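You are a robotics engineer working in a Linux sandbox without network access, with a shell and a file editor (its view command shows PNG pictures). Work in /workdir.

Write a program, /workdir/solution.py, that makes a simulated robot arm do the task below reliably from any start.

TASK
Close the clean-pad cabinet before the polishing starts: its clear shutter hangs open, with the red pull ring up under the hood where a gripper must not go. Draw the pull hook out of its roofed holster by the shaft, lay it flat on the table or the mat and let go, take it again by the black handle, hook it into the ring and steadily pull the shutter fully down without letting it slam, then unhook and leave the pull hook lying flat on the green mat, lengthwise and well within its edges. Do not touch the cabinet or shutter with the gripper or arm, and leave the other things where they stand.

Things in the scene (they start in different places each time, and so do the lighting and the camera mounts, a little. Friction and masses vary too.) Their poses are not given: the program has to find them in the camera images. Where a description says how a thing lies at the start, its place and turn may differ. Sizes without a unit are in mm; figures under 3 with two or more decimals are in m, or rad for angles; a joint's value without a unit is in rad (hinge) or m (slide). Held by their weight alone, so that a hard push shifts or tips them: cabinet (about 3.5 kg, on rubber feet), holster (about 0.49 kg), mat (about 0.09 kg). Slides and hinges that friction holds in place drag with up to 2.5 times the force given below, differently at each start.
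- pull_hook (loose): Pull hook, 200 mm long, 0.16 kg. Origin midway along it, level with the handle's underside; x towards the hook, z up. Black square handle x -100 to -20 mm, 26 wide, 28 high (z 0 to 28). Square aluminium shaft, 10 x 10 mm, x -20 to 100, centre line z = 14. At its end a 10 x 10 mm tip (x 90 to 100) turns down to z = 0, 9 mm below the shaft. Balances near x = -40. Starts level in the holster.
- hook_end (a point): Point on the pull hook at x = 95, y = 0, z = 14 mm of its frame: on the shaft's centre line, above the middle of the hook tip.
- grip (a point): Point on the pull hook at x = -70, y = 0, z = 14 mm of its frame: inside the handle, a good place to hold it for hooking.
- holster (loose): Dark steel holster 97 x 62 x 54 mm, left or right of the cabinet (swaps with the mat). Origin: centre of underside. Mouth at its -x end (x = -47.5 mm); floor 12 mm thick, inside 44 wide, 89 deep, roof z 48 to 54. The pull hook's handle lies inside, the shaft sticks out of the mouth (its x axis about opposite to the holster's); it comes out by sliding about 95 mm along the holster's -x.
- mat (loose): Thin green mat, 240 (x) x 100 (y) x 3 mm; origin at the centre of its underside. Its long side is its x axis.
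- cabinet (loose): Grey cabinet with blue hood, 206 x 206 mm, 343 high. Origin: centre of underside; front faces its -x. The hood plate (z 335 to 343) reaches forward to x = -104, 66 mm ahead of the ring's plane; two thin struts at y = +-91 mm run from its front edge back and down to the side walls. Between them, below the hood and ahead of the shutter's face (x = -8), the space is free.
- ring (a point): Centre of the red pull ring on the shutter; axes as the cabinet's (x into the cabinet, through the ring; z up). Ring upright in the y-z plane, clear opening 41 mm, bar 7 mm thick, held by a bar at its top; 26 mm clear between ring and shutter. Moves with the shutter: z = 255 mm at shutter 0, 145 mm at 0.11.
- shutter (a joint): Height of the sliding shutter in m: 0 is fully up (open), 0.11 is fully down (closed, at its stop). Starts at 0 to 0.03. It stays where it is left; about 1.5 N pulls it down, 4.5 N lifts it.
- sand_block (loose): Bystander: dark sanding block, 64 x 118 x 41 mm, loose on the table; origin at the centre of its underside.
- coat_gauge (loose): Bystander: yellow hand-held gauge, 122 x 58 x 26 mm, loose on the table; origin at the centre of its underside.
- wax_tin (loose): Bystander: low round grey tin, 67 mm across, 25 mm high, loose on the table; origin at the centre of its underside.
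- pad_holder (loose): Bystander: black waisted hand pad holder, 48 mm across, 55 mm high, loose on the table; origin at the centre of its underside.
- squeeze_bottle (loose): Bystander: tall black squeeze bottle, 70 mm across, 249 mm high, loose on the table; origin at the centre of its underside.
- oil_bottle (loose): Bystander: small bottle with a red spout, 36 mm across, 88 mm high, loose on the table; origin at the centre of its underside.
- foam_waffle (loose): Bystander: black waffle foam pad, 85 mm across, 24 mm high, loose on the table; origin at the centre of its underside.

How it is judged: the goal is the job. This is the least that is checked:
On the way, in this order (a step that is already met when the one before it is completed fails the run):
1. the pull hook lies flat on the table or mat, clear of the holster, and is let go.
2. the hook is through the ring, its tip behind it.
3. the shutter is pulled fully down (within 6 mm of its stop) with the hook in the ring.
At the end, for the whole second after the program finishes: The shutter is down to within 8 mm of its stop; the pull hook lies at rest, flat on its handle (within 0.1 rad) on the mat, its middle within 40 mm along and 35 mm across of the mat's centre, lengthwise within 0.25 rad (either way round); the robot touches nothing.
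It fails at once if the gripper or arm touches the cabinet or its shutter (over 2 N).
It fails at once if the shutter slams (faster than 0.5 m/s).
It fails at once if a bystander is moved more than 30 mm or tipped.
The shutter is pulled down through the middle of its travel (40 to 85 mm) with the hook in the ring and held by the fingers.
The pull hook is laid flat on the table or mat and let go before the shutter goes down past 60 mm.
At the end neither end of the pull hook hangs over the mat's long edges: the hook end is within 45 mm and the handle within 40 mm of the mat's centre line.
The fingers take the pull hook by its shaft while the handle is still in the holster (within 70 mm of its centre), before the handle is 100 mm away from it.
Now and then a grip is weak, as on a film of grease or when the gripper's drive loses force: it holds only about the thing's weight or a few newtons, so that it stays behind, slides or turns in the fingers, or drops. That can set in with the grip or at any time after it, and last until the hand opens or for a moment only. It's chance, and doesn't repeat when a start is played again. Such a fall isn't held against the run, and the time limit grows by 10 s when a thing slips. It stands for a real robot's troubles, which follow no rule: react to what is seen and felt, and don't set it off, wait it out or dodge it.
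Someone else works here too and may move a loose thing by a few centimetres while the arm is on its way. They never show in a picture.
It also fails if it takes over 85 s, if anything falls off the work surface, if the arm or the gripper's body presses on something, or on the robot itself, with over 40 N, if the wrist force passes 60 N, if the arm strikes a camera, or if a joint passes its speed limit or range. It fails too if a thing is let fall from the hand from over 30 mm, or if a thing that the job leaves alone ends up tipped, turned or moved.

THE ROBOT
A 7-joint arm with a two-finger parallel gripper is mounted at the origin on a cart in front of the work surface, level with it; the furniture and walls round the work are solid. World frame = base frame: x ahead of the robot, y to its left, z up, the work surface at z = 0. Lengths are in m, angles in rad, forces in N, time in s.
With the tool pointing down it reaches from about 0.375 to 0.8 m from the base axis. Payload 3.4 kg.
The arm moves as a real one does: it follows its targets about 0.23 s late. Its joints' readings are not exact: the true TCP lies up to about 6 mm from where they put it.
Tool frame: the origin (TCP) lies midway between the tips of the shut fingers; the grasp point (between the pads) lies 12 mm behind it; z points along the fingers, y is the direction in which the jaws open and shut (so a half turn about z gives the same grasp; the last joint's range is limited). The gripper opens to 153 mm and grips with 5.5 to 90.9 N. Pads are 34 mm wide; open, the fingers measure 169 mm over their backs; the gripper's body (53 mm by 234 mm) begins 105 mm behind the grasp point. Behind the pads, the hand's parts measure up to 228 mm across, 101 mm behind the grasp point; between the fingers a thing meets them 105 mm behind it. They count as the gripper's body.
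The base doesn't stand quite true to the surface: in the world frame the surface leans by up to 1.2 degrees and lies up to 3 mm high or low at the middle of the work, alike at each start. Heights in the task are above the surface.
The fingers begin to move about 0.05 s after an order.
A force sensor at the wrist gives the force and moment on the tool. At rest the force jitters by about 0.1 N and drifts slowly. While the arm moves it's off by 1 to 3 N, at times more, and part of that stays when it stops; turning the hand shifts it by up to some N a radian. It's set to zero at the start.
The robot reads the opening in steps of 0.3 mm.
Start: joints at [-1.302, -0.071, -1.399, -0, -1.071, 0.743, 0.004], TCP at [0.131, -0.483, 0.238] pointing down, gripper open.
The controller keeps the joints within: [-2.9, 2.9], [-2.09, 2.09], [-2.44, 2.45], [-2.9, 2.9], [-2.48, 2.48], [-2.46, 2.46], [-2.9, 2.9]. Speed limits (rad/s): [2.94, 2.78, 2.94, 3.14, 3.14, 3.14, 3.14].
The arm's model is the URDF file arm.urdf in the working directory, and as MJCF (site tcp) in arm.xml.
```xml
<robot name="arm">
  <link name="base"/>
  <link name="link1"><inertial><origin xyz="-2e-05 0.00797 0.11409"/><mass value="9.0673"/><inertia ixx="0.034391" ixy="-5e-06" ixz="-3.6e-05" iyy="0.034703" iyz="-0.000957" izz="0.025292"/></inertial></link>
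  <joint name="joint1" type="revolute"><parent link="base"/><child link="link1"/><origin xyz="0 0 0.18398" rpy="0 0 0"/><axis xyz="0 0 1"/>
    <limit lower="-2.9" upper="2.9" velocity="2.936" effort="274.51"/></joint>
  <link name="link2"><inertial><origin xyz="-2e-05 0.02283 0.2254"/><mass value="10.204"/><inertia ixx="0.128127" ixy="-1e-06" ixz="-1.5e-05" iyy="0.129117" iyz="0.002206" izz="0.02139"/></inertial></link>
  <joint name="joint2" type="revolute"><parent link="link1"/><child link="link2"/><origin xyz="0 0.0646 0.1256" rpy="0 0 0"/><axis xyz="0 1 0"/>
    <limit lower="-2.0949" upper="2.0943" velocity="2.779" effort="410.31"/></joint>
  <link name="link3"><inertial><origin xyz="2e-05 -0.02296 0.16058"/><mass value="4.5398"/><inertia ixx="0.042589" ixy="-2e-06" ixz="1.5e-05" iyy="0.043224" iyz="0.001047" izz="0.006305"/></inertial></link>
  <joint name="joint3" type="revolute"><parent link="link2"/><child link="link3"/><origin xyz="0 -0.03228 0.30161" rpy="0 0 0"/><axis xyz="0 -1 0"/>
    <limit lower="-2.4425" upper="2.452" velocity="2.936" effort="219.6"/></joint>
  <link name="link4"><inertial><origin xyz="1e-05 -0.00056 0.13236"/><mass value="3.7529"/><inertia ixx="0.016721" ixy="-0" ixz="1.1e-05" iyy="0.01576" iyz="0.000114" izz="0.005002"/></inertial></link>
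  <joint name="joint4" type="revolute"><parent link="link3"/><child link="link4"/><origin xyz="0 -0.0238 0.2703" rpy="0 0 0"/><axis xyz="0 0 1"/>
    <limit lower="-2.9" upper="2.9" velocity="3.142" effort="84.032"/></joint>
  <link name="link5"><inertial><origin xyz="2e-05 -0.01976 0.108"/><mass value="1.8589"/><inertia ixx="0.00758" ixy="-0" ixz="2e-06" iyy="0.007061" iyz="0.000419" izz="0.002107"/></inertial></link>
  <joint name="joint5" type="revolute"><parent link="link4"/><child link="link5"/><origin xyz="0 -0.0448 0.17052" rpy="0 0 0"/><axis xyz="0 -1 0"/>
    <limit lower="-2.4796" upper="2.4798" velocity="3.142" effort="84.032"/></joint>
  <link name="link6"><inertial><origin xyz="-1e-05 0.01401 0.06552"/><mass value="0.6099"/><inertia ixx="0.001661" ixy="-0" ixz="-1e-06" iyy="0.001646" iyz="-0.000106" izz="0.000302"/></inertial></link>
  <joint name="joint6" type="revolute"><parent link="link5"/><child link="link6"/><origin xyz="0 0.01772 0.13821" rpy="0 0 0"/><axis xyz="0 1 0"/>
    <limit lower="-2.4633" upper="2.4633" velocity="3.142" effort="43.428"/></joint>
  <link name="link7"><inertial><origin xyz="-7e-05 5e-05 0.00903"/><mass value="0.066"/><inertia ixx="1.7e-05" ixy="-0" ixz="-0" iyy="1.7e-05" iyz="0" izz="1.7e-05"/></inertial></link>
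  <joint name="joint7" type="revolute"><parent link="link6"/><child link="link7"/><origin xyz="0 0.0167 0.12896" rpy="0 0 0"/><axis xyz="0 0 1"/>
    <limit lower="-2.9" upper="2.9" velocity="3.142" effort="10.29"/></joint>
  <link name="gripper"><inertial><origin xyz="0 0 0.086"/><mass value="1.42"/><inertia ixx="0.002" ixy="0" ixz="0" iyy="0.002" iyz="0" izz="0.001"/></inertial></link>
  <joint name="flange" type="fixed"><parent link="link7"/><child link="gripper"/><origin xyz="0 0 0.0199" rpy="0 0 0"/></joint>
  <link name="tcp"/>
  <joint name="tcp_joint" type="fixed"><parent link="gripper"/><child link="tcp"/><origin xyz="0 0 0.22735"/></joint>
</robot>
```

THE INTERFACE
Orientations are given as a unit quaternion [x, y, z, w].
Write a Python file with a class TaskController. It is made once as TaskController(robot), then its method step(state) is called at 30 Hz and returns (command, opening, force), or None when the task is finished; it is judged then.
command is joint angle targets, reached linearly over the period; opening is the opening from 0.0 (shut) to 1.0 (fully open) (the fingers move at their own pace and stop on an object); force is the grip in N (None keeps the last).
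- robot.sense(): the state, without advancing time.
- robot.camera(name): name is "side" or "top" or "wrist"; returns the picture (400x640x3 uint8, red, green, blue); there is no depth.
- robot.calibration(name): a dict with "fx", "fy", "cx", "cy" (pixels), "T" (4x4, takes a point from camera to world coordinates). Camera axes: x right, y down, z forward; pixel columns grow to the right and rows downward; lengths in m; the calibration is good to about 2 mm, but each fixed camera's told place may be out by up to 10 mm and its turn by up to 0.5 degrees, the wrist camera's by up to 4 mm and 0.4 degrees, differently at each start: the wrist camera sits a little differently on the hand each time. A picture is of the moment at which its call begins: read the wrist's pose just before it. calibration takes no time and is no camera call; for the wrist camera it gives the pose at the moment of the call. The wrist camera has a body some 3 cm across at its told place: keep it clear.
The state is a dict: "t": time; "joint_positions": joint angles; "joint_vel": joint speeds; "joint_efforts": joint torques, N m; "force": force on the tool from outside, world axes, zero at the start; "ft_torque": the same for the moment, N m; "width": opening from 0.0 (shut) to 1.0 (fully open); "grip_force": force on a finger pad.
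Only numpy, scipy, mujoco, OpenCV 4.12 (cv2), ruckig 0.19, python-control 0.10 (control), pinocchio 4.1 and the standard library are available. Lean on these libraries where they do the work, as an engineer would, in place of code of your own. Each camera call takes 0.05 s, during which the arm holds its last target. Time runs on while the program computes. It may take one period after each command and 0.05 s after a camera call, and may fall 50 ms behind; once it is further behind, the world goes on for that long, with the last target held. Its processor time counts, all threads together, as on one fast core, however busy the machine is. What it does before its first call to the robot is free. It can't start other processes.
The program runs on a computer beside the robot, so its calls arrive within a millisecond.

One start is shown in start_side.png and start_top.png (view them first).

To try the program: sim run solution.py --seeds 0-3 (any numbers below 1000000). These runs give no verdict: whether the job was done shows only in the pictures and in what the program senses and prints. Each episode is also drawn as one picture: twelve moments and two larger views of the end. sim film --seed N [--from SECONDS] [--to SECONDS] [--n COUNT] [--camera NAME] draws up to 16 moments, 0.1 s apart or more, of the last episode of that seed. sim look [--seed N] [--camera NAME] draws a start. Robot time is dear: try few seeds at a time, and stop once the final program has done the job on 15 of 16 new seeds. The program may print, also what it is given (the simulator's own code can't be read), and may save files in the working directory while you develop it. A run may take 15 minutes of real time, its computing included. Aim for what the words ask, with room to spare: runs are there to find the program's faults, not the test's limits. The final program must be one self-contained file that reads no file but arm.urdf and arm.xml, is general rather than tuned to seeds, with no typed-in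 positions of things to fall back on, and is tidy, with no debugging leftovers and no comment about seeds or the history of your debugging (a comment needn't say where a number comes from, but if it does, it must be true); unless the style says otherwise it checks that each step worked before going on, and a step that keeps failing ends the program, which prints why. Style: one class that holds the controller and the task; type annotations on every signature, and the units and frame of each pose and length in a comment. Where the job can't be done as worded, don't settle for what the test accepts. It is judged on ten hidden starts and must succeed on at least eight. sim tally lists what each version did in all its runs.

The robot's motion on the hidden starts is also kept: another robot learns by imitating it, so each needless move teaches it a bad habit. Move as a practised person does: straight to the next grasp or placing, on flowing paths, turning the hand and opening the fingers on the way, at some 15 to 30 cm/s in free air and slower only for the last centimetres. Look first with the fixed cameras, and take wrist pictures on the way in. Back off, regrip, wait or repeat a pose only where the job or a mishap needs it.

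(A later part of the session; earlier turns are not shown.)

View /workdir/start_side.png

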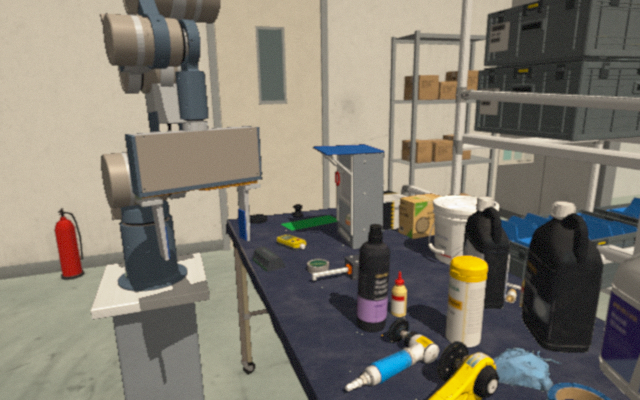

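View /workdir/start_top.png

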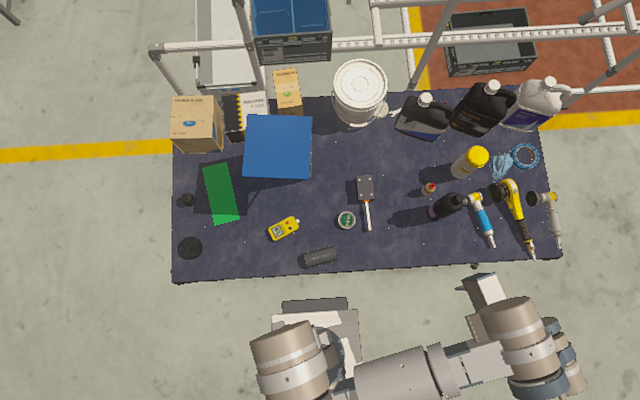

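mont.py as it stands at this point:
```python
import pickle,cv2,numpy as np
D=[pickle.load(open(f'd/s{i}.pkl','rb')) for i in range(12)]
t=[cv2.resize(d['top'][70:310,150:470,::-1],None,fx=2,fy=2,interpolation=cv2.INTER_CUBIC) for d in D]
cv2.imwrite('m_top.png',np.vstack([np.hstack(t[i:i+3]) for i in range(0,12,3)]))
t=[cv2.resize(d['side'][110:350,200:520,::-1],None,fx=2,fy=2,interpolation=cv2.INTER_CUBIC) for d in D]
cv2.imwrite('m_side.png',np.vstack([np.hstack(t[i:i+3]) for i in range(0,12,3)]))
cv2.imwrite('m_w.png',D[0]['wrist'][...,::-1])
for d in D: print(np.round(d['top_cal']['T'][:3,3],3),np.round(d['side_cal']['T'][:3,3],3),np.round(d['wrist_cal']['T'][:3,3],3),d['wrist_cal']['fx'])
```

```bash
cd /workdir; cat > solution.py <<'E'
"""Close the clean-pad cabinet with the pull hook.

Lengths are in m, angles in rad, forces in N, times in s. A "frame" is a 4x4 transform, into
the world unless a comment says otherwise. A "pose" is (x, y, z, yaw, pitch, roll) of the hand
in the world: its origin is the TCP; at zero angles the fingers point down, the jaws shut along
y and the wrist camera is on the +x side. A negative pitch points the fingers forward.
"""
from collections import deque
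from itertools import product
from typing import Any, Callable, Generator, Optional

import cv2
import mujoco
import numpy as np
from ruckig import InputParameter, Ruckig, Trajectory
from scipy.ndimage import gaussian_filter1d
from scipy.optimize import least_squares
from scipy.spatial.transform import Rotation

Array = np.ndarray
View = dict[str, Any]                     # a calibration, with "image" and the "hand" frame
Action = Generator[None, None, bool]      # yields once per period; returns whether it worked
Watch = Callable[[], bool]                # called every period of a move; True stops the move

PERIOD = 1 / 30
LAG = 0.25                                # the arm follows its targets this late
FAST, BRISK, STEADY, SLOW, CREEP = 0.27, 0.16, 0.06, 0.04, 0.018     # m/s
ACCELERATION, JERK = 0.8, 5.0             # m/s^2, m/s^3
TURN_RADIUS = 0.18                        # m of travel that one rad of turn counts as
LOOK_EVERY = 0.25                         # between pictures during a move
TRIES = 4

FULL_OPENING, OPENING = 0.153, 0.058      # between the pads
FIRM, LOOSE = 75.0, 8.0                   # grip forces
TOOL_IN_HAND = np.diag([-1.0, 1.0, -1.0])
LAST_JOINT_RANGE = 2.86
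MARGIN = 0.03                             # wanted between the robot and tall things
HAND_BOXES = np.array([                   # centre and half size in the hand frame
    [0.0, 0.0, 0.057, 0.020, 0.055, 0.057],       # fingers
    [0.0, 0.0, 0.170, 0.027, 0.117, 0.057],       # gripper body
    [0.075, -0.020, 0.207, 0.019, 0.019, 0.019],  # wrist camera
    [0.0, 0.0, 0.280, 0.045, 0.045, 0.050],       # flange
    [0.0, 0.0, 0.376, 0.090, 0.090, 0.048]])      # housing of the sixth joint

# In the pull hook's frame.
HOOK_BOX = np.array([[0.0, 0.0, 0.014, 0.100, 0.013, 0.014]])        # centre and half size
AXIS_Z, SHAFT_WIDTH, HANDLE_WIDTH, END_X = 0.014, 0.010, 0.026, 0.100
COLLAR = np.array([-0.016, 0.0, 0.0235])  # top of the orange collar in front of the handle
TIP = np.array([0.095, 0.0, 0.0095])      # middle of the part that has to pass through the ring
HANDLE_GRASP = np.array([-0.041, 0.0, 0.0105, 0.0, -0.35, 0.0])      # hand pose: at the balance
SEATED_Z, SEATED_X = 0.012, -0.072        # height in the holster, and the holster's centre then
DRAW = 0.097                              # slide that frees the handle

# In the cabinet's frame.
HOOD_SIZE = np.array([0.206, 0.206, 0.008])
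HOOD_X, HOOD_TOP = -0.001, 0.343
RING_X, RING_OPEN_Z, TRAVEL = -0.038, 0.255, 0.110
HOOKED_DEPTH = 0.016                      # tip behind the ring's plane, midway to the shutter
RING_SLACK = 0.0194                       # drop from a centred tip until the shaft is on the ring

MAT_SIZE = np.array([0.240, 0.100, 0.003])
BOTTLE_RADIUS, BOTTLE_HEIGHT, LABEL_Z = 0.035, 0.249, 0.055
REACH = 0.85                              # things are sought this far from the base axis
MAP_ORIGIN, MAP_CELL, MAP_SHAPE = np.array([0.1, -0.75]), 0.004, (375, 200)   # world x, y


def frame(pose: Array) -> Array:
    """Frame(s) from pose(s)."""
    pose = np.asarray(pose, float)
    result = np.zeros(pose.shape[:-1] + (4, 4))
    result[..., :3, :3] = Rotation.from_euler("ZYX", pose[..., 3:]).as_matrix()
    result[..., :3, 3] = pose[..., :3]
    result[..., 3, 3] = 1.0
    return result


def level(x: float = 0.0, y: float = 0.0, z: float = 0.0, yaw: float = 0.0) -> Array:
    """A frame with its z axis upright."""
    return frame([x, y, z, yaw, 0.0, 0.0])


def heading(transform: Array) -> float:
    return float(np.arctan2(transform[1, 0], transform[0, 0]))


def wrap(angle: Array) -> Array:
    return (angle + np.pi) % (2 * np.pi) - np.pi


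def hand_pose(transform: Array) -> Array:
    """Pose(s) from frame(s), with the yaw wound the way the last joint reaches it."""
    position = transform[..., :3, 3]
    angles = Rotation.from_matrix(transform[..., :3, :3]).as_euler("ZYX")
    bearing = np.arctan2(position[..., 1], position[..., 0])
    angles[..., 0] = bearing + wrap(angles[..., 0] - bearing)
    return np.concatenate([position, angles], axis=-1)


def raised(pose: Array, height: float) -> Array:
    return pose + [0.0, 0.0, height, 0.0, 0.0, 0.0]


def apply(transform: Array, points: Array) -> Array:
    return np.asarray(points) @ transform[:3, :3].T + transform[:3, 3]


def project(view: View, points: Array) -> Array:
    """Pixels (column, row) of world points."""
    local = (points - view["T"][:3, 3]) @ view["T"][:3, :3]
    depth = np.maximum(local[..., 2:], 0.01)
    return local[..., :2] / depth * [view["fx"], view["fy"]] + [view["cx"], view["cy"]]


def ray(view: View, pixels: Array) -> Array:
    """World directions through pixels."""
    flat = (np.asarray(pixels) - [view["cx"], view["cy"]]) / [view["fx"], view["fy"]]
    return np.concatenate([flat, np.ones_like(flat[..., :1])], axis=-1) @ view["T"][:3, :3].T


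def at_height(view: View, pixels: Array, z: float) -> Array:
    """World points at height z that are seen in the pixels."""
    eye, direction = view["T"][:3, 3], ray(view, pixels)
    return eye + direction * (z - eye[2]) / direction[..., 2:]


def sample(view: View, points: Array) -> Array:
    """Colours at a 2-D grid of world points; black outside the picture."""
    pixels = project(view, points).astype(np.float32)
    return cv2.remap(view["image"], pixels, None, cv2.INTER_LINEAR)


def tint(colours: Array, name: str) -> Array:
    """How strongly colours show a tint, whatever their brightness."""
    r, g, b = colours[..., 0], colours[..., 1], colours[..., 2]
    if name == "orange":
        return np.minimum(r - g, g - b) / (r + 20)
    if name == "red":
        return (r - np.maximum(g, b) - np.abs(g - b)) / (r + 20)
    if name == "green":
        return (g - np.maximum(r, b)) / (g + 20)
    if name == "purple":
        return (np.minimum(r, b) - g) / (g + 20)
    return (b - (r + g) / 2) / (b + 10)


def peak(values: Array) -> float:
    """Index of the largest value, refined by a parabola."""
    i = int(np.clip(np.argmax(values), 1, len(values) - 2))
    before, top, after = values[i - 1:i + 2]
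    return i + float(np.clip(0.5 * (after - before) / max(2 * top - before - after, 1e-9), -1, 1))


class TaskController:
    """Runs the job as a script that yields once per control period."""

    def __init__(self, robot: Any) -> None:
        self.robot = robot
        self.model = mujoco.MjModel.from_xml_path("arm.xml")
        self.data = mujoco.MjData(self.model)
        self.state: dict[str, Any] = {}
        self.wrenches: deque[Array] = deque(maxlen=8)    # latest force and moment, world axes
        self.joints = np.zeros(7)                        # latest command
        self.wrist_bend = 0.0                            # fifth joint's angle: the spare freedom
        self.opening, self.force = OPENING, FIRM

        self.goal = np.zeros(6)                          # pose at which all strokes end
        self.strokes: list[tuple[float, Trajectory, Array]] = []     # start, progress, change
        self.end_time = 0.0                              # of the latest move
        self.braking = 0.0                               # time that move takes to stop
        self.look_time = -np.inf

        self.hook = np.eye(4)                            # frame of the hook where it last lay
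        self.seat: Optional[Array] = None                # its frame in the holster
        self.held: Optional[Array] = None                # its frame in the hand's, while gripped
        self.held_width = 0.0
        self.cabinet, self.mat = np.eye(4), np.eye(4)    # frames
        self.ring = np.eye(4)                            # frame, as the hook has to aim for it
        self.shutter = 0.0                               # how far down it is
        self.bottle: Optional[Array] = None              # world point on the tall bottle's axis
        self.clutter = np.zeros(MAP_SHAPE, np.uint8)     # cells that are not bare table
        self.script = self._job()

    def step(self, state: dict[str, Any]) -> Optional[tuple[Array, float, float]]:
        self.state = state
        self.wrenches.append(np.r_[state["force"], state["ft_torque"]])
        try:
            next(self.script)
        except StopIteration:
            return None
        except RuntimeError as reason:
            self._say(f"giving up: {reason}")
            return None
        self.joints = self._solve(self._target(self._now() + PERIOD), self.joints)
        return self.joints, self.opening / FULL_OPENING, self.force

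    # ---------------------------------------------------------------- the job

    def _job(self) -> Action:
        self.joints = np.array(self.state["joint_positions"])
        self.wrist_bend = self.joints[4]
        self.goal = hand_pose(self._hand())
        self._survey()

        for _ in range(TRIES):
            if (yield from self._draw_and_lay()):
                break
            yield from self._find_again()
            if self._clear_of_holster(self.hook):
                break
        else:
            raise RuntimeError("could not draw the hook and lay it down")

        closed = False
        for _ in range(TRIES + 1):
            if (yield from self._take_handle()):
                if not closed and (yield from self._hook_in()):
                    closed = yield from self._pull()
                    yield from self._unhook()
                yield from self._lay_on_mat()
            yield from self._find_again()
            if closed and self._tidy():
                yield from self._settle()
                self._say("shutter closed, hook on the mat")
                return True
        raise RuntimeError("could not leave the hook on the mat" if closed
                           else "could not pull the shutter down")

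    def _survey(self) -> None:
        """Find everything with the fixed cameras."""
        top, side = self._look("top"), self._look("side")
        hook = self._find_hook(top, SEATED_Z)
        mat = self._find_plate(top, "green", MAT_SIZE, MAT_SIZE[2])
        hood = self._find_plate(top, "blue", HOOD_SIZE, HOOD_TOP)
        for name, found in (("pull hook", hook), ("mat", mat), ("cabinet", hood)):
            if found is None:
                raise RuntimeError(f"the {name} is not in sight")
        self.hook, self.mat = hook, mat
        self.cabinet = hood @ level(-HOOD_X, 0.0, -HOOD_TOP)
        ring = self._see_ring(side)
        if ring is None:
            raise RuntimeError("the ring is not in sight")
        self.shutter = ring[1]
        self.ring = self.cabinet @ level(RING_X, 0.0, RING_OPEN_Z - self.shutter)
        self.bottle = self._find_bottle(top)
        self._map_clutter(top)

    def _draw_and_lay(self) -> Action:
        """Take the shaft, slide the handle out, lay the hook on bare table and let go."""
        if not (yield from self._take(self._plan_shaft_grasp, SHAFT_WIDTH, 0.10)):
            return False
        if self.seat is None:
            self.seat = self.hook
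        drawn = self._drawn(self.hook)
        spot = self._plan_spot(drawn)
        out = self.goal + np.r_[drawn[:3, 3] - self.hook[:3, 3], 0.0, 0.0, 0.0]
        yield from self._go(raised(self.goal, 0.003), SLOW)
        if not (yield from self._go(raised(out, 0.003), 0.11, self._slipped)):
            yield from self._release()
            return False
        laid = hand_pose(spot @ np.linalg.inv(self.held))
        kept = yield from self._go(raised(laid, 0.012), BRISK, self._slipped)
        yield from self._set_down(np.r_[self.goal[:2], laid[2], self.goal[3:]])
        self.hook = self._flat(self._hand() @ self.held)
        yield from self._release()
        return kept

    def _take_handle(self) -> Action:
        return (yield from self._take(lambda: frame(HANDLE_GRASP), HANDLE_WIDTH, 0.04))

    def _take(self, plan: Callable[[], Array], width: float, hover: float) -> Action:
        """Grip the hook from above; plan gives the hand's frame in the hook's frame."""
        grasp, planned_for, seen = plan(), self.hook, False

        def pose() -> Array:
            return self._within_last_joint(hand_pose(self.hook @ grasp))

        def track() -> bool:
            nonlocal grasp, planned_for, seen
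            if self._due() and np.linalg.norm(self._hand()[:2, 3] - self.hook[:2, 3]) < 0.2:
                found = self._find_hook(self._look("wrist"), self.hook[2, 3])
                if found is not None:
                    before, self.hook, seen = pose(), found, True
                    if np.linalg.norm(found[:2, 3] - planned_for[:2, 3]) > 0.015:
                        grasp, planned_for = plan(), found
                    self._nudge(pose() - before)
            return False

        self.opening, self.force = OPENING, FIRM
        if np.linalg.norm(self.goal[:2] - pose()[:2]) > 0.1:
            hover = max(hover, 0.10)
        if self.goal[2] < pose()[2] + hover - 0.01:
            yield from self._go(np.r_[self.goal[:2], pose()[2] + hover, self.goal[3:]], BRISK, track)
        yield from self._travel(lambda: raised(pose(), hover), track)
        if hover > 0.05:
            yield from self._go(raised(pose(), 0.04), BRISK, track)
        if not seen:
            yield from self._settle(track)
        if not seen:
            self._say("the wrist camera does not see the hook")
            return False
        touch = self._touch(8.0, 0.8)
        yield from self._go(pose(), STEADY * 1.3, lambda: touch() or track())
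        yield from self._settle(touch, LAG - 0.1)
        offset = self._hand()[:3, 3] - pose()[:3]
        if offset[2] > 0.008:
            self._say("the fingers met something on the way down")
            return False

        self.opening = 0.0
        deadline = self._now() + 1.0
        while self.state["grip_force"] < 0.7 * FIRM and self._now() < deadline:
            yield
        self.held_width = self._width()
        if abs(self.held_width - width) > 0.005 or self.state["grip_force"] < 0.7 * FIRM:
            self._say(f"poor grip: {self.held_width * 1e3:.0f} mm, {self.state['grip_force']:.0f} N")
            yield from self._release()
            return False
        held = np.linalg.inv(self._hand()) @ self.hook
        pitch = np.arctan2(-held[2, 0], held[0, 0])      # the jaws centre and square the rest
        self.held = frame([held[0, 3], 0.0, held[2, 3], 0.0, pitch, 0.0])
        return True

    def _hook_in(self) -> Action:
        """Carry the hook to the ring, line it up by the fixed cameras and pass the tip through."""
        fixes: list[Array] = []

        def aim(depth: float) -> Array:
            return self._tip_pose(self.ring @ level(depth))

        def line_up() -> bool:
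            tip = apply(np.linalg.inv(self.ring) @ self._hand() @ self.held, TIP)
            if np.linalg.norm(tip[1:]) < 0.03 and self._due():
                fix = self._fix_ring()
                if fix is not None:
                    fixes.append(fix)
                    before = aim(0.0)
                    self.ring = self.cabinet.copy()
                    self.ring[:3, 3] = np.mean(fixes[-2:], axis=0)
                    self._nudge(aim(0.0) - before)
            return self._dropped()

        if not ((yield from self._go(raised(self.goal, 0.09), FAST, self._slipped))
                and (yield from self._travel(lambda: aim(-0.10), self._slipped))
                and (yield from self._go(aim(-0.022), STEADY * 1.2, line_up))):
            return False
        if len(fixes) < 2:
            yield from self._settle(line_up, 2 * LOOK_EVERY + LAG)
        if len(fixes) < 2 or self._weak():
            self._say("the hook is not held as it should be in front of the ring")
            return False
        touch = self._touch(6.0, 0.4)
        if (yield from self._go(aim(HOOKED_DEPTH), SLOW, touch)) and (yield from self._settle(touch, 0.0)):
            return True
        self._say("the hook met something at the ring")
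        yield from self._go(aim(-0.04), STEADY)
        return False

    def _pull(self) -> Action:
        """Pull the shutter down to its stop; the side camera checks that the ring follows."""
        start, aimed, seen_z = self.shutter, self.ring, None
        stop = self._tip_pose(aimed @ level(HOOKED_DEPTH, 0.0, start - TRAVEL - RING_SLACK))
        jam = self._touch(15.0, 2.0)

        def ring_lag() -> float:
            """How far the ring is above where the hook, as it is held, would have taken it."""
            side = self._look("side")
            ring = self._see_ring(side)
            if ring is None:
                return 0.0
            self.shutter = ring[1]
            self.ring = aimed @ level(0.0, 0.0, start - self.shutter)
            return self.ring[2, 3] - apply(side["hand"] @ self.held, TIP)[2] - RING_SLACK

        def trouble() -> bool:
            return jam() or self._dropped() or (self._due() and ring_lag() > 0.010)

        if (yield from self._go(raised(stop, 0.006), STEADY, trouble)):
            while self._now() < self.end_time:
                yield
            at_stop = self._touch(6.0, 0.45)
            yield from self._go(raised(stop, -0.008), CREEP, at_stop)
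            yield from self._settle(at_stop)
        yield from self._settle()
        lag = ring_lag()
        if lag > 0.003:
            self._turn_in_hand(lag)
        closed = self.shutter > TRAVEL - 0.004
        if not closed:
            self._say(f"the shutter stayed at {self.shutter * 1e3:.0f} mm")
        return closed

    def _unhook(self) -> Action:
        """Lift the tip to the middle of the ring and draw it out."""
        if self._dropped():
            return False
        tip = apply(frame(self.goal) @ self.held, TIP)
        yield from self._go(raised(self.goal, self.ring[2, 3] - tip[2]), STEADY * 1.3)
        while self._now() < self.end_time - 0.1:
            yield
        out = self.goal - np.r_[self.ring[:3, 0] * (HOOKED_DEPTH + 0.035), 0.0, 0.0, 0.0]
        return (yield from self._go(out, 0.10))

    def _lay_on_mat(self) -> Action:
        """Lay the hook lengthwise on the mat, which the wrist camera follows on the way."""
        if self._dropped():
            yield from self._release()
            return False
        place = self._plan_mat_place()

        def pose() -> Array:
            return hand_pose(self.mat @ place @ np.linalg.inv(self.held))

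        def track() -> bool:
            nonlocal place
            if self._due():
                mat = self._fit_plate(self._look("wrist"), "green", MAT_SIZE, self.mat, True)
                if mat is not None:
                    before, moved = pose(), np.linalg.norm(mat[:2, 3] - self.mat[:2, 3])
                    self.mat = mat
                    if moved > 0.008:
                        place = self._plan_mat_place()
                    self._nudge(pose() - before)
            return self._dropped()

        if self.goal[2] < 0.09:
            yield from self._go(np.r_[self.goal[:2], 0.10, self.goal[3:]], BRISK)
        carried = ((yield from self._travel(lambda: raised(pose(), 0.09), track))
                   and (yield from self._go(raised(pose(), 0.012), BRISK, track)))
        if carried:
            yield from self._set_down(pose())
            self.hook = self._flat(self._hand() @ self.held)
        yield from self._release()
        return carried

    def _set_down(self, pose: Array) -> Action:
        """Lower the hook until it touches; if that is early, loosen the grip so it lies flat."""
        touch = self._touch(4.0, 0.25)
        if (yield from self._go(raised(pose, -0.005), CREEP * 1.3, touch)):
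            yield from self._settle(touch)
        if self._hand()[2, 3] > pose[2] + 0.009:
            self.force = LOOSE
            touch = self._touch(10.0, 1.0)
            yield from self._go(pose, SLOW, touch)
            yield from self._settle(touch)
        return True

    def _release(self) -> Action:
        self.opening, self.held = OPENING, None
        deadline = self._now() + 0.6
        while self._width() < self.held_width + 0.015 and self._now() < deadline:
            yield
        return True

    def _find_again(self) -> Action:
        """Lift the open hand and see where the hook lies now."""
        if self.goal[2] < 0.07:
            yield from self._go(np.r_[self.goal[:2], 0.08, self.goal[3:]], BRISK)
            yield from self._settle(None, 0.05)
        for _ in range(TRIES):
            for camera in ("wrist", "top"):
                found = self._find_hook(self._look(camera), self.hook[2, 3])
                if found is not None:
                    self.hook = found
                    return True
            back = self.goal[:2] * min(1.0, 0.33 / np.linalg.norm(self.goal[:2]))
            yield from self._go(np.r_[back, max(self.goal[2], 0.25), self.goal[3:]], FAST)
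            yield from self._settle()
        raise RuntimeError("the hook is lost from sight")

    # ---------------------------------------------------------------- checks

    def _tidy(self) -> bool:
        """Whether the hook lies lengthwise and well inside the mat."""
        hook = np.linalg.inv(self.mat) @ self.hook
        ends = apply(hook, [[END_X, 0.0, 0.0], [-END_X, 0.0, 0.0]])
        return bool(abs(hook[0, 3]) < 0.03 and np.abs(ends[:, 1]).max() < 0.032
                    and abs(hook[1, 0]) < 0.2)

    def _clear_of_holster(self, hook: Array) -> bool:
        if self.seat is None:
            return False
        handle, holster = apply(hook, [-0.07, 0.0, 0.0]), apply(self.seat, [SEATED_X, 0.0, 0.0])
        return bool(np.linalg.norm((handle - holster)[:2]) > 0.14)

    def _dropped(self) -> bool:
        return self.held is None or self._width() < self.held_width - 0.005

    def _weak(self) -> bool:
        return bool(self.state["grip_force"] < 0.4 * FIRM)

    def _slipped(self) -> bool:
        """Whether the hook has left the fingers, or the wrist camera sees it shifted in them."""
        if self._dropped():
            self._say("the hook has left the fingers")
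            return True
        if self._due():
            view = self._look("wrist")
            seen = self._sight_hook(view, view["hand"] @ self.held)
            slide = seen["end" if self.held_width < 0.018 else "collar"] if seen else None
            if slide is not None and abs(slide) > 0.006:
                self._say(f"the hook slid by {slide * 1e3:.0f} mm")
                self.held = self.held @ level(slide)
                return True
        return False

    def _touch(self, force: float, moment: float) -> Watch:
        """A watch for the wrist's force (N) or moment (N m) changing by that much from now."""
        before = np.median(self.wrenches, axis=0)

        def touched() -> bool:
            change = self.wrenches[-1] - before
            return bool(np.linalg.norm(change[:3]) > force or np.linalg.norm(change[3:]) > moment)
        return touched

    def _turn_in_hand(self, rise: float) -> None:
        """Note that the hook has pivoted between the pads, so that its tip is higher by rise."""
        pitch = -np.arcsin(min(rise / (TIP[0] - HANDLE_GRASP[0]), 0.8))
        self.held = frame([0.0, 0.0, 0.0, 0.0, pitch, 0.0]) @ self.held

    # ---------------------------------------------------------------- planning

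    def _tip_pose(self, tip: Array) -> Array:
        """The pose that brings the hook's tip to a frame."""
        return hand_pose(tip @ level(*-TIP) @ np.linalg.inv(self.held))

    def _flat(self, hook: Array) -> Array:
        return level(*hook[:3, 3], heading(hook))

    def _drawn(self, hook: Array) -> Array:
        """The hook's frame once it has slid free of the holster."""
        out = 0.0 if self.seat is None else (np.linalg.inv(self.seat) @ hook)[0, 3]
        return hook @ level(max(DRAW - out, 0.0))

    def _within_last_joint(self, pose: Array) -> Array:
        """The pose, turned as little as keeps the last joint in its range."""
        if abs(pose[3] - np.arctan2(pose[1], pose[0])) < 2.4:
            return pose
        last = self._last_joint(pose)
        excess = last - np.clip(last, -LAST_JOINT_RANGE, LAST_JOINT_RANGE)
        return pose + [0.0, 0.0, 0.0, excess, 0.0, 0.0]

    def _last_joint(self, pose: Array) -> float:
        bearing = np.arctan2(pose[1], pose[0])
        guess = np.array([bearing, 0.1, -1.5, 0.0, self.wrist_bend, 0.5, bearing - pose[3]])
        return float(self._solve(pose, guess, limited=False)[6])

    def _plan_shaft_grasp(self) -> Array:
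        """Hand frame in the hook's frame: near the handle, leaning only to clear tall things."""
        options = np.array([[x, 0.0, 0.002 + 0.006 * abs(pitch), 0.0, pitch, roll] for x, pitch, roll
                            in product((0.016, 0.04, 0.065), (0.0, 0.25, 0.5, -0.25), (0.0, 0.22, -0.22))])
        grasps = frame(options)
        cost = 0.3 * options[:, 0] + 0.015 * np.abs(options[:, 4]) + 0.06 * np.abs(options[:, 5])
        hooks = np.linspace(self.hook, self._drawn(self.hook), 4)
        gaps = self._clearance((hooks[:, None] @ grasps).reshape(-1, 4, 4)).reshape(4, -1)
        cost += 2.0 * np.maximum(MARGIN - gaps.min(axis=0), 0.0)
        for i in np.argsort(cost)[:6]:
            excess = abs(self._last_joint(hand_pose(self.hook @ grasps[i]))) - LAST_JOINT_RANGE
            cost[i] += 0.2 * max(excess, 0.0) - 1.0
        return grasps[np.argmin(cost)]

    def _plan_spot(self, drawn: Array) -> Array:
        """Frame for the hook on bare table near the holster, partly turned towards the cabinet."""
        start = hand_pose(drawn @ np.linalg.inv(self.held))
        unwind = -np.sign(start[3] - np.arctan2(start[1], start[0]))
        options = np.array(list(product((0.0, 0.02, 0.04), np.linspace(-0.09, 0.09, 7),
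                                        unwind * np.linspace(0.0, 1.6, 7))))
        pivot = np.linalg.inv(self.held)[0, 3]
        room = self._room()
        outline = np.array([[x, 0.0, 0.0, 1.0] for x in np.linspace(-0.09, 0.09, 7)])
        cost = 0.15 * np.linalg.norm(options[:, :2], axis=1) + 0.004 * np.abs(np.abs(options[:, 2]) - 0.8)
        for share, wanted in ((0.33, 0.022), (0.66, 0.026), (1.0, 0.040)):
            moves = np.zeros((len(options), 6))
            moves[:, [0, 1, 3]] = options * share
            spots = drawn @ level(pivot) @ frame(moves) @ level(-pivot)
            cells = ((spots @ outline.T)[:, :2] - MAP_ORIGIN[:, None]) / MAP_CELL
            gaps = room[np.clip(cells[:, 1].round().astype(int), 0, MAP_SHAPE[0] - 1),
                        np.clip(cells[:, 0].round().astype(int), 0, MAP_SHAPE[1] - 1)]
            cost += share * np.maximum(wanted - gaps, 0.0).sum(axis=1)
        spots[:, 2, 3] = self.seat[2, 3] - SEATED_Z
        cost += [0.0 if self._clear_of_holster(spot) else 0.1 for spot in spots]
        best = np.argsort(cost)[:30]
        cost, spots = cost[best], spots[best]
        for grasp in (np.linalg.inv(self.held), frame(HANDLE_GRASP)):
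            poses = hand_pose(spots @ grasp)
            cost += 3.0 * np.maximum(MARGIN - self._clearance(spots @ grasp), 0.0)
            cost += np.maximum(np.abs(poses[:, 3] - np.arctan2(poses[:, 1], poses[:, 0])) - 2.6, 0.0)
        return spots[np.argmin(cost)]

    def _room(self) -> Array:
        """Map of the distance to the nearest thing or table edge, with the holster where it is."""
        clutter = self.clutter.copy()
        self._paint(clutter, self.seat @ level(SEATED_X), (0.049, 0.031), 1)
        return cv2.distanceTransform(1 - clutter, cv2.DIST_L2, 3) * MAP_CELL

    def _plan_mat_place(self) -> Array:
        """The hook's frame in the mat's: centred, unless the hand needs room beside it."""
        options = np.array([[x, y, 0.0, 0.0, 0.0, 0.0] for x, y
                            in product((0.0, -0.012, 0.012), np.linspace(-0.018, 0.018, 7))])
        places = frame(options)
        gaps = self._clearance(self.mat @ places @ np.linalg.inv(self.held))
        cost = np.maximum(MARGIN - gaps, 0.0) + 0.3 * np.linalg.norm(options[:, :2], axis=1)
        return places[np.argmin(cost)]

    def _plan_via(self, end: Array) -> Optional[Array]:
        """A pose to pass on the way to end, if the straight way comes too near tall things."""
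        start = self.goal
        vias = np.array([start + share * (end - start) + [-back, 0.0, up, 0.0, 0.0, 0.0]
                         for share, back, up in [(0.5, 0.0, 0.0), *product(
                             (0.35, 0.7), (0.0, 0.04, 0.08, 0.13), (0.0, 0.07))]])
        shares = np.linspace(0.15, 0.9, 5)[:, None, None]
        paths = np.concatenate([start + shares * (vias - start), end + shares * (vias - end)])
        if self._clearance(frame(paths[:, 0])).min() > MARGIN + 0.01:
            return None
        gaps = self._clearance(frame(paths.reshape(-1, 6))).reshape(len(paths), -1)
        cost = (np.linalg.norm((vias - start)[:, :3], axis=1) + np.linalg.norm((vias - end)[:, :3], axis=1)
                + 200.0 * (np.maximum(MARGIN + 0.01 - gaps, 0.0) ** 2).sum(axis=0)
                + 5.0 * np.maximum(0.30 - np.linalg.norm(vias[:, :2], axis=1), 0.0))
        best = int(np.argmin(cost))
        return vias[best] if best else None

    def _clearance(self, hands: Array) -> Array:
        """For each hand frame, the gap from the hand and what it holds to cabinet and bottle."""
        rim = np.linspace(-0.103, 0.103, 7)
        points = [[-0.104, y, 0.339] for y in rim]
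        for side in (-1, 1):
            points += [[x, side * 0.103, 0.339] for x in rim[1:]]
            points += [[-0.055, side * 0.091, 0.30]]
            points += [[x, side * 0.097, z] for x, z in product((-0.012, 0.04, 0.09), (0.03, 0.12, 0.2, 0.28))]
        points = apply(self.cabinet, points)
        radii = np.full(len(points), 0.004)
        if self.bottle is not None:
            heights = np.linspace(0.03, BOTTLE_HEIGHT - BOTTLE_RADIUS, 8)
            points = np.vstack([points, [[*self.bottle[:2], z] for z in heights]])
            radii = np.r_[radii, np.full(len(heights), BOTTLE_RADIUS)]

        def gap(frames: Array, boxes: Array) -> Array:
            local = (points - frames[:, None, :3, 3]) @ frames[:, :3, :3]
            outside = np.abs(local[:, :, None] - boxes[:, :3]) - boxes[:, 3:]
            np.maximum(outside, 0.0, out=outside)
            return (np.sqrt(np.einsum("...i,...i", outside, outside).min(axis=2)) - radii).min(axis=1)

        gaps = gap(hands, HAND_BOXES)
        return gaps if self.held is None else np.minimum(gaps, gap(hands @ self.held, HOOK_BOX))

    # ---------------------------------------------------------------- motion

    def _travel(self, end: Callable[[], Array], watch: Watch) -> Action:
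        """Move through free air to a pose that the watch may refine on the way."""
        via = self._plan_via(end())
        if via is not None and not (yield from self._go(via, FAST, watch)):
            return False
        return (yield from self._go(end(), FAST, watch))

    def _go(self, pose: Array, speed: float, watch: Optional[Watch] = None) -> Action:
        """Move straight to a pose. Returns as braking begins, so that the next move blends in."""
        change = pose - self.goal
        progress = self._profile(change, speed)
        ramp = min(progress.duration / 2, speed / ACCELERATION + ACCELERATION / JERK)
        start = max(self._now(), self.end_time - min(ramp, self.braking))
        self.strokes.append((start, progress, change))
        self.goal, self.end_time, self.braking = pose, start + progress.duration, ramp
        return (yield from self._wait(self.end_time - ramp - PERIOD, watch))

    def _nudge(self, change: Array) -> None:
        """Add a correction on top of the move under way."""
        self.strokes.append((self._now(), self._profile(change, BRISK), change))
        self.goal = self.goal + change

    def _settle(self, watch: Optional[Watch] = None, delay: float = LAG) -> Action:
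        """Wait until the arm has followed its targets."""
        end = max([self.end_time] + [start + progress.duration for start, progress, _ in self.strokes])
        return (yield from self._wait(end + delay, watch))

    def _wait(self, until: float, watch: Optional[Watch]) -> Action:
        while self._now() < until:
            yield
            if watch is not None and watch():
                self._halt()
                return False
        return True

    def _halt(self) -> None:
        """Drop what is left of all moves and hold the hand where it is."""
        here = hand_pose(self._hand())
        here[3] = self.goal[3] + wrap(here[3] - self.goal[3])
        self.goal, self.strokes, self.end_time, self.braking = here, [], self._now(), 0.0

    def _profile(self, change: Array, speed: float) -> Trajectory:
        """Jerk-limited progress from 0 to 1 along a change of pose."""
        length = max(np.linalg.norm(change[:3]), TURN_RADIUS * np.linalg.norm(change[3:]), 1e-4)
        request, progress = InputParameter(1), Trajectory(1)
        request.current_position, request.target_position = [0.0], [1.0]
        request.max_velocity = [speed / length]
        request.max_acceleration = [ACCELERATION / length]
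        request.max_jerk = [JERK / length]
        Ruckig(1).calculate(request, progress)
        return progress

    def _target(self, time: float) -> Array:
        """The pose commanded at a time: the goal less what the strokes have yet to cover."""
        self.strokes = [stroke for stroke in self.strokes if time < stroke[0] + stroke[1].duration]
        pose = self.goal.copy()
        for start, progress, change in self.strokes:
            pose -= change * (1.0 - progress.at_time(max(time - start, 0.0))[0][0])
        return pose

    def _forward(self, joints: Array) -> Array:
        """The hand's frame at some joint angles."""
        self.data.qpos[:] = joints
        mujoco.mj_kinematics(self.model, self.data)
        hand = np.eye(4)
        hand[:3, :3] = self.data.site_xmat[0].reshape(3, 3) @ TOOL_IN_HAND
        hand[:3, 3] = self.data.site_xpos[0]
        return hand

    def _solve(self, pose: Array, joints: Array, limited: bool = True) -> Array:
        """Joint angles for a pose by damped least squares, keeping the fifth joint's bend."""
        target = frame(pose)
        jacobian = np.zeros((7, 7))
        jacobian[6, 4] = 0.1
        for _ in range(8):
            hand = self._forward(joints)
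            turn = cv2.Rodrigues(target[:3, :3] @ hand[:3, :3].T)[0].ravel()
            error = np.r_[target[:3, 3] - hand[:3, 3], turn, 0.1 * (self.wrist_bend - joints[4])]
            if np.abs(error).max() < 2e-5:
                break
            mujoco.mj_comPos(self.model, self.data)
            mujoco.mj_jacSite(self.model, self.data, jacobian[:3], jacobian[3:6], 0)
            joints = joints + np.linalg.solve(jacobian.T @ jacobian + 1e-5 * np.eye(7), jacobian.T @ error)
        low, high = self.model.jnt_range.T
        return np.clip(joints, low + 0.02, high - 0.02) if limited else joints

    # ---------------------------------------------------------------- sensing

    def _now(self) -> float:
        return float(self.robot.sense()["t"])

    def _hand(self) -> Array:
        return self._forward(self.robot.sense()["joint_positions"])

    def _width(self) -> float:
        return float(self.state["width"] * FULL_OPENING)

    def _say(self, text: str) -> None:
        print(f"{self._now():.1f} s: {text}")

    def _due(self) -> bool:
        return self._now() > self.look_time + LOOK_EVERY

    def _look(self, camera: str) -> View:
        view = dict(self.robot.calibration(camera), hand=self._hand())
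        self.look_time = self._now()
        view["image"] = self.robot.camera(camera).astype(np.float32)
        return view

    def _blobs(self, view: View, mask: Array, z: float) -> list[tuple[int, Array, Array]]:
        """Area, world point at height z and pixel box of a mask's patches within reach."""
        _, _, stats, centres = cv2.connectedComponentsWithStats(mask.astype(np.uint8))
        points = at_height(view, centres[1:], z)
        near = [(int(box[4]), point, box[:4]) for box, point in zip(stats[1:], points)
                if point[0] > 0.0 and np.linalg.norm(point[:2]) < REACH]
        return sorted(near, key=lambda blob: -blob[0])

    def _find_bottle(self, top: View) -> Optional[Array]:
        """World point on the tall bottle's axis, behind what shows of its purple label."""
        blobs = self._blobs(top, tint(cv2.blur(top["image"], (3, 3)), "purple") > 0.06, LABEL_Z)
        if not blobs:
            return None
        away = (blobs[0][1] - top["T"][:3, 3]) * [1.0, 1.0, 0.0]
        return blobs[0][1] + 0.8 * BOTTLE_RADIUS * away / np.linalg.norm(away)

    def _map_clutter(self, top: View) -> None:
        """Mark what lacks the table's blue tint, but for hook and holster, which may move."""
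        rows, columns = np.indices(MAP_SHAPE)
        cells = np.dstack([columns, rows]) * MAP_CELL + MAP_ORIGIN
        colours = sample(top, np.dstack([cells, np.full(MAP_SHAPE, 0.01)]))
        blue = tint(cv2.GaussianBlur(colours, (0, 0), 1.0), "blue")
        table = np.median(blue[np.linalg.norm(cells - self.hook[:2, 3], axis=2) < 0.2])
        self.clutter = (np.abs(blue - table - 0.05) > 0.115).astype(np.uint8)
        self._paint(self.clutter, self.hook @ level(SEATED_X), (0.065, 0.042), 0)
        self._paint(self.clutter, self.hook, (0.11, 0.018), 0)
        self.clutter = cv2.morphologyEx(self.clutter, cv2.MORPH_OPEN, np.ones((3, 3), np.uint8))

    def _paint(self, grid: Array, centre: Array, half: tuple[float, float], value: int) -> None:
        """Fill a rectangle, given by its frame and half size, into a map."""
        corners = apply(centre, np.array([[1, 1, 0], [1, -1, 0], [-1, -1, 0], [-1, 1, 0]]) * [*half, 0])
        cv2.fillConvexPoly(grid, ((corners[:, :2] - MAP_ORIGIN) / MAP_CELL).round().astype(np.int32), value)

    def _find_plate(self, top: View, colour: str, size: Array, z: float) -> Optional[Array]:
        """Frame of the top face of a coloured plate, its x axis away from the robot."""
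        mask = tint(top["image"], colour) > 0.28
        for _, _, (left, upper, width, height) in self._blobs(top, mask, z)[:3]:
            pixels = np.argwhere(mask[upper:upper + height, left:left + width])[:, ::-1] + [left, upper]
            points = at_height(top, pixels, z)[:, :2].astype(np.float32)
            centre, sides, angle = cv2.minAreaRect(points)
            yaw = np.radians(angle) + (np.pi / 2 if sides[1] > sides[0] else 0.0)
            symmetry = np.pi / 2 if size[0] == size[1] else np.pi
            yaw -= symmetry * round(yaw / symmetry)
            plate = self._fit_plate(top, colour, size, level(*centre, z, yaw), False)
            if plate is not None:
                return plate
        return None

    def _fit_plate(self, view: View, colour: str, size: Array, guess: Array, close: bool) -> Optional[Array]:
        """Fit a plate's top frame to its edges. A close (wrist) view also gives its height."""
        eye = apply(np.linalg.inv(guess), view["T"][:3, 3])
        normals = np.repeat([[1, 0, 0], [-1, 0, 0], [0, 1, 0], [0, -1, 0]], 14, axis=0)
        along = np.tile(np.linspace(-0.42, 0.42, 14), 4)[:, None] * np.abs(normals[:, [1, 0, 2]])
        edges = (normals / 2 + along) * size
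        edges[np.einsum("ij,ij->i", eye - edges, normals) > 0, 2] = -size[2]   # side face in view
        steps = np.arange(-0.045, 0.0601, 0.0005)
        points = apply(guess, edges[:, None] + steps[:, None] * normals[:, None])
        colours = sample(view, points)
        inside = tint(colours, colour) > 0.28
        pad = 6 if close else 14                         # samples that span a blurred edge
        last = len(steps) - 1 - np.argmax(inside[:, ::-1], axis=1)
        found, pixels = [], []
        for i in np.flatnonzero(inside.any(axis=1) & (last >= pad) & (last < len(steps) - pad)):
            across = colours[i, last[i] - pad:last[i] + pad + 1]
            if not inside[i, last[i] - pad] or across[-1].min() < 5:
                continue
            if close and not (0.04 < tint(across[-1], "blue") < 0.35
                              and project(view, points[i, last[i]])[1] < 1.5 * view["cy"]):
                continue                                 # hidden by the hand or the hook
            contrast = across[0] - across[-1]
            covered = np.clip((across - across[-1]) @ contrast / (contrast @ contrast), 0, 1).sum()
            offset = steps[last[i] - pad] + (covered - 0.5) * 0.0005
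            found.append(i)
            pixels.append(project(view, apply(guess, edges[i] + offset * normals[i])))
        if len(found) < (12 if close else 36):
            return None
        edges, normals, rays = edges[found], normals[found], ray(view, np.array(pixels))
        origin = view["T"][:3, 3]
        prior = np.r_[guess[:3, 3], heading(guess)]
        weights = np.array([0.01, 0.01, 0.3 if close else 30.0, 0.004])

        def misfit(x: Array) -> Array:
            hits = origin + rays * ((x[2] + edges[:, 2] - origin[2]) / rays[:, 2])[:, None]
            c, s = np.cos(x[3]), np.sin(x[3])
            local = (hits - x[:3]) @ np.array([[c, -s, 0.0], [s, c, 0.0], [0.0, 0.0, 1.0]])
            return np.r_[np.einsum("ij,ij->i", local - edges, normals), weights * (x - prior)]

        fit = least_squares(misfit, prior, loss="soft_l1", f_scale=0.001, max_nfev=15)
        if np.mean(np.abs(fit.fun[:-4]) < 0.003) < 0.75:
            return None
        return level(*fit.x)

    def _find_hook(self, view: View, z: float) -> Optional[Array]:
        """Frame of the hook lying level at about height z: an orange collar with a bright shaft."""
        angles = np.radians(np.arange(0.0, 360.0, 2.0))
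        outward = np.c_[np.cos(angles), np.sin(angles), np.zeros_like(angles)]
        spokes = outward[:, None] * np.linspace(0.02, 0.105, 12)[:, None] - [0.0, 0.0, 0.006]
        beside = 0.011 * np.cross([0.0, 0.0, 1.0], outward)[:, None]
        guesses = []
        for _, collar, _ in self._blobs(view, tint(view["image"], "orange") > 0.15, z + COLLAR[2])[:10]:
            middle, left, right = (np.log(sample(view, collar + spokes + side * beside).min(axis=2) + 10)
                                   for side in (0, 1, -1))
            ridge = np.sort(middle - np.maximum(left, right), axis=1)[:, :8].mean(axis=1)
            if ridge.max() > 0.1:
                guesses.append((ridge.max(), level(*collar, angles[np.argmax(ridge)]) @ level(*-COLLAR)))
        for _, hook in sorted(guesses, key=lambda guess: -guess[0])[:2]:
            for _ in range(2):
                hook = self._refine_hook(view, hook, z) if hook is not None else None
            if hook is not None:
                return hook
        return None

    def _refine_hook(self, view: View, hook: Array, z: float) -> Optional[Array]:
        """Improve a level hook's frame; from close by, its length in the picture gives its height."""
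        seen = self._sight_hook(view, hook)
        if seen is None or seen["collar"] is None or seen["end"] is None:
            return None
        eye = view["T"][:3, 3]
        marks = np.array([COLLAR, [END_X, 0.0, seen["end_z"]]])
        across = seen["across"] * (seen["offset"] + seen["slope"] * marks[:, :1])
        rays = apply(hook, marks + np.outer([seen["collar"], seen["end"]], [1, 0, 0])) + across - eye

        def ends(height: float) -> Array:
            return eye + rays * ((height + marks[:, 2] - eye[2]) / rays[:, 2])[:, None]

        length = END_X - COLLAR[0]
        stretch = np.linalg.norm(np.diff(ends(z)[:, :2], axis=0)) / length
        if abs(stretch - 1.0) > 0.08:
            return None
        distance = eye[2] - z - COLLAR[2]
        collar, end = ends(z + distance * (1.0 - 1.0 / stretch) if distance < 0.5 else z)
        middle = (collar + end) / 2
        return level(*middle, np.arctan2(*(end - collar)[1::-1])) @ level(*-marks.mean(axis=0))

    def _sight_hook(self, view: View, hook: Array) -> Optional[dict[str, Any]]:
        """Measure the hook in a picture against its expected frame.

        The shaft's centre line lies offset + slope * x along the world direction "across", for
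        x in the hook's frame. "collar" and "end" are shifts along x, or None where hidden.
        """
        sight = apply(hook, [0.04, 0.0, AXIS_Z]) - view["T"][:3, 3]
        across = np.cross(hook[:3, 0], sight)
        across /= np.linalg.norm(across)
        blur = max(0.0008, 0.6 * np.linalg.norm(sight) / view["fx"])
        half = SHAFT_WIDTH / 2 * np.abs(across @ hook[:3, 1:3]).sum()
        cell = 0.0005
        offsets = np.arange(-60, 61) * cell

        def strip(xs: Array, z: float, line: Array, widths: Array) -> Array:
            axis = apply(hook, np.c_[xs, np.zeros_like(xs), np.full_like(xs, z)]) + np.outer(line, across)
            return sample(view, axis[:, None] + widths[:, None] * across)

        xs = np.linspace(0.002, 0.085, 18)
        light = np.log(strip(xs, AXIS_Z, 0.0 * xs, offsets).min(axis=2) + 10)
        rise = gaussian_filter1d(light, blur / cell, axis=1, order=1) * (2.5 * blur / cell)
        n = round(half / cell)
        left, right = np.roll(rise, n, axis=1), -np.roll(rise, -n, axis=1)
        ridge = np.clip(np.minimum(left, right) + 0.5 * (left + right), -0.3, 1.5)
        slopes = np.linspace(-0.16, 0.16, 33)
        columns = np.arange(20, 101) + (np.outer(slopes, xs - xs.mean()) / cell).round().astype(int)[..., None]
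        score = ridge[np.arange(len(xs))[:, None], columns].mean(axis=1)
        if score.max() < 0.15:
            return None
        best = score.max(axis=1).argmax()
        slope = slopes[0] + 0.01 * peak(score.max(axis=1))
        offset = offsets[20] + cell * peak(score[best]) - slope * xs.mean()
        seen = {"across": across, "offset": offset, "slope": slope, "collar": None, "end": None,
                "score": score.max()}

        shifts = np.arange(-50, 51) * cell
        xs = COLLAR[0] + shifts
        orange = tint(strip(xs, COLLAR[2], offset + slope * xs, offsets[54:67]).mean(axis=1), "orange")
        if orange.max() > 0.12:
            seen["collar"] = float(np.average(shifts, weights=np.clip(orange, 0.06, 0.2) - 0.06))

        seen["end_z"] = 0.019 if sight @ hook[:3, 0] > 0 else 0.008
        xs = END_X + shifts
        colours = strip(xs, seen["end_z"], offset + slope * xs, np.array([-0.002, 0.0, 0.002]))
        light = colours.min(axis=2).mean(axis=1)
        fall = -gaussian_filter1d(light, blur / cell, order=1) * (2.5 * blur / cell) / (light + 10)
        fall[np.abs(shifts) > 0.02] = 0.0
        end = peak(fall * (light + 10))
        if fall[round(end)] > 0.2 and light[min(round(end) + 8, len(light) - 1)] > 5:
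            seen["end"] = shifts[0] + cell * end
        return seen

    def _see_ring(self, side: View) -> Optional[tuple[float, float]]:
        """The ring's height as the side camera has it, and from that and the hood the shutter's."""
        def height(x: float, heights: Array, widths: Array, colour: str, extent: bool) -> Optional[float]:
            foot = apply(self.cabinet, [x, 0.0, 0.0])
            across = np.cross([0.0, 0.0, 1.0], foot - side["T"][:3, 3])
            across /= np.linalg.norm(across)
            colours = sample(side, foot + np.outer(heights, [0, 0, 1])[:, None] + widths[:, None] * across)
            strength = tint(colours, colour)
            if extent:
                rows = strength.max(axis=1)
                if rows.max() < 0.2:
                    return None
                first, last = np.flatnonzero(rows > 0.4 * rows.max())[[0, -1]]
                if not 0.045 < heights[last] - heights[first] < 0.066:
                    return None
                return float(heights[first] + heights[last]) / 2
            rows = np.clip(strength - 0.15, 0.0, 0.25).sum(axis=1)
            return float(np.average(heights, weights=rows)) if rows.any() else None

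        hood = height(HOOD_X, np.arange(0.295, 0.385, 0.001), np.arange(-0.16, 0.16, 0.003), "blue", False)
        ring = height(RING_X, np.arange(0.085, 0.315, 0.0005), np.arange(-0.05, 0.05, 0.0015), "red", True)
        if hood is None or ring is None:
            return None
        return ring + self.cabinet[2, 3], hood - ring - (HOOD_TOP - HOOD_SIZE[2] / 2 - RING_OPEN_Z)

    def _fix_ring(self) -> Optional[Array]:
        """World point of the ring as the hook has to aim for it.

        Each fixed camera sees the hook together with the cabinet, so what it gets wrong about
        the hook is taken off the ring: errors of camera, joints and grasp cancel.
        """
        top = self._look("top")
        hook = top["hand"] @ self.held
        above = self._sight_hook(top, hook)
        hood = self._fit_plate(top, "blue", HOOD_SIZE, self.cabinet @ level(HOOD_X, 0.0, HOOD_TOP), False)
        if above is None or above["collar"] is None or hood is None:
            return None
        self.cabinet = hood @ level(-HOOD_X, 0.0, -HOOD_TOP)
        side = self._look("side")
        beside, ring = self._sight_hook(side, side["hand"] @ self.held), self._see_ring(side)
        if beside is None or ring is None:
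            return None
        self.shutter = ring[1]
        error = above["collar"] * hook[:3, 0] + above["across"] * (above["offset"] + above["slope"] * TIP[0])
        error[2] = (beside["offset"] + beside["slope"] * TIP[0]) / beside["across"][2]
        return np.r_[apply(self.cabinet, [RING_X, 0.0, 0.0])[:2], ring[0]] - error
E
cat > off.py <<'E'
import pickle,time,numpy as np,cv2,glob
import solution as S
from solution import *
np.set_printoptions(precision=4,suppress=True,linewidth=200)
class Fake:
    def __init__(s,d): s.d=d
    def sense(s): return s.d['st']
    def calibration(s,c): return s.d[c+'_cal']
    def camera(s,c): return s.d[c]
def ctl(i):
    d=pickle.load(open(f'd/s{i}.pkl','rb'));c=TaskController(Fake(d));c.state=d['st'];c.wrist_bend=-1.07;c.goal=hand_pose(c._hand());return c
def P(T): return np.r_[T[:3,3]*1000,np.degrees(heading(T))].round(1)
if __name__=='__main__':
  ims=[]
  for i in range(36):
    c=ctl(i);t=time.process_time()
    try: c._survey()
    except RuntimeError as e: print(i,e);continue
    t1=time.process_time();g=c._plan_shaft_grasp();t2=time.process_time()
    gp=hand_pose(c.hook@g);via=c._plan_via(raised(gp,.1));t3=time.process_time()
    cl=c._clearance(np.array([c.hook@g,c._drawn(c.hook)@g])).min()
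    c.seat=c.hook;h=np.linalg.inv(g);c.held=frame([h[0,3],0,h[2,3],0,np.arctan2(-h[2,0],h[0,0]),0]);t4=time.process_time();sp=c._plan_spot(c._drawn(c.hook));t5=time.process_time()
    c.held=np.linalg.inv(frame(HANDLE_GRASP));pl=c._plan_mat_place();cm=c._clearance(np.array([c.mat@pl@frame(HANDLE_GRASP),sp@frame(HANDLE_GRASP)]))
    print(i,'hook',P(c.hook),'cab',P(c.cabinet),'sh',round(c.shutter*1e3,1),'bot',(c.bottle[:2]*1e3).round(),'g',g[0,3],hand_pose(g)[4:].round(2),'q7',round(c._last_joint(gp),2),'cl',round(cl*1e3),(cm*1e3).round(),pl[:2,3]*1e3,via is not None,'ms',(np.array([t1-t,t2-t1,t3-t2,t5-t4])*1e3).round())
    im=cv2.cvtColor((c._room()==0).astype('u1')*120,cv2.COLOR_GRAY2BGR);c._paint(im,c.hook,(.1,.005),(0,255,0));c._paint(im,sp,(.1,.005),(0,0,255));c._paint(im,sp@level(-.06),(.04,.013),(0,0,255))
    cv2.circle(im,tuple(((c.bottle[:2]-MAP_ORIGIN)/MAP_CELL).astype(int).tolist()),9,(255,0,255))
    im=im.transpose(1,0,2)[::-1,::-1].copy();cv2.putText(im,str(i),(5,190),0,.6,(0,255,255),2);ims.append(im)
  while len(ims)%5:ims.append(im*0)
  cv2.imwrite('m.png',np.vstack([np.hstack(ims[i:i+5]) for i in range(0,len(ims),5)]))
E
python3 off.py
```

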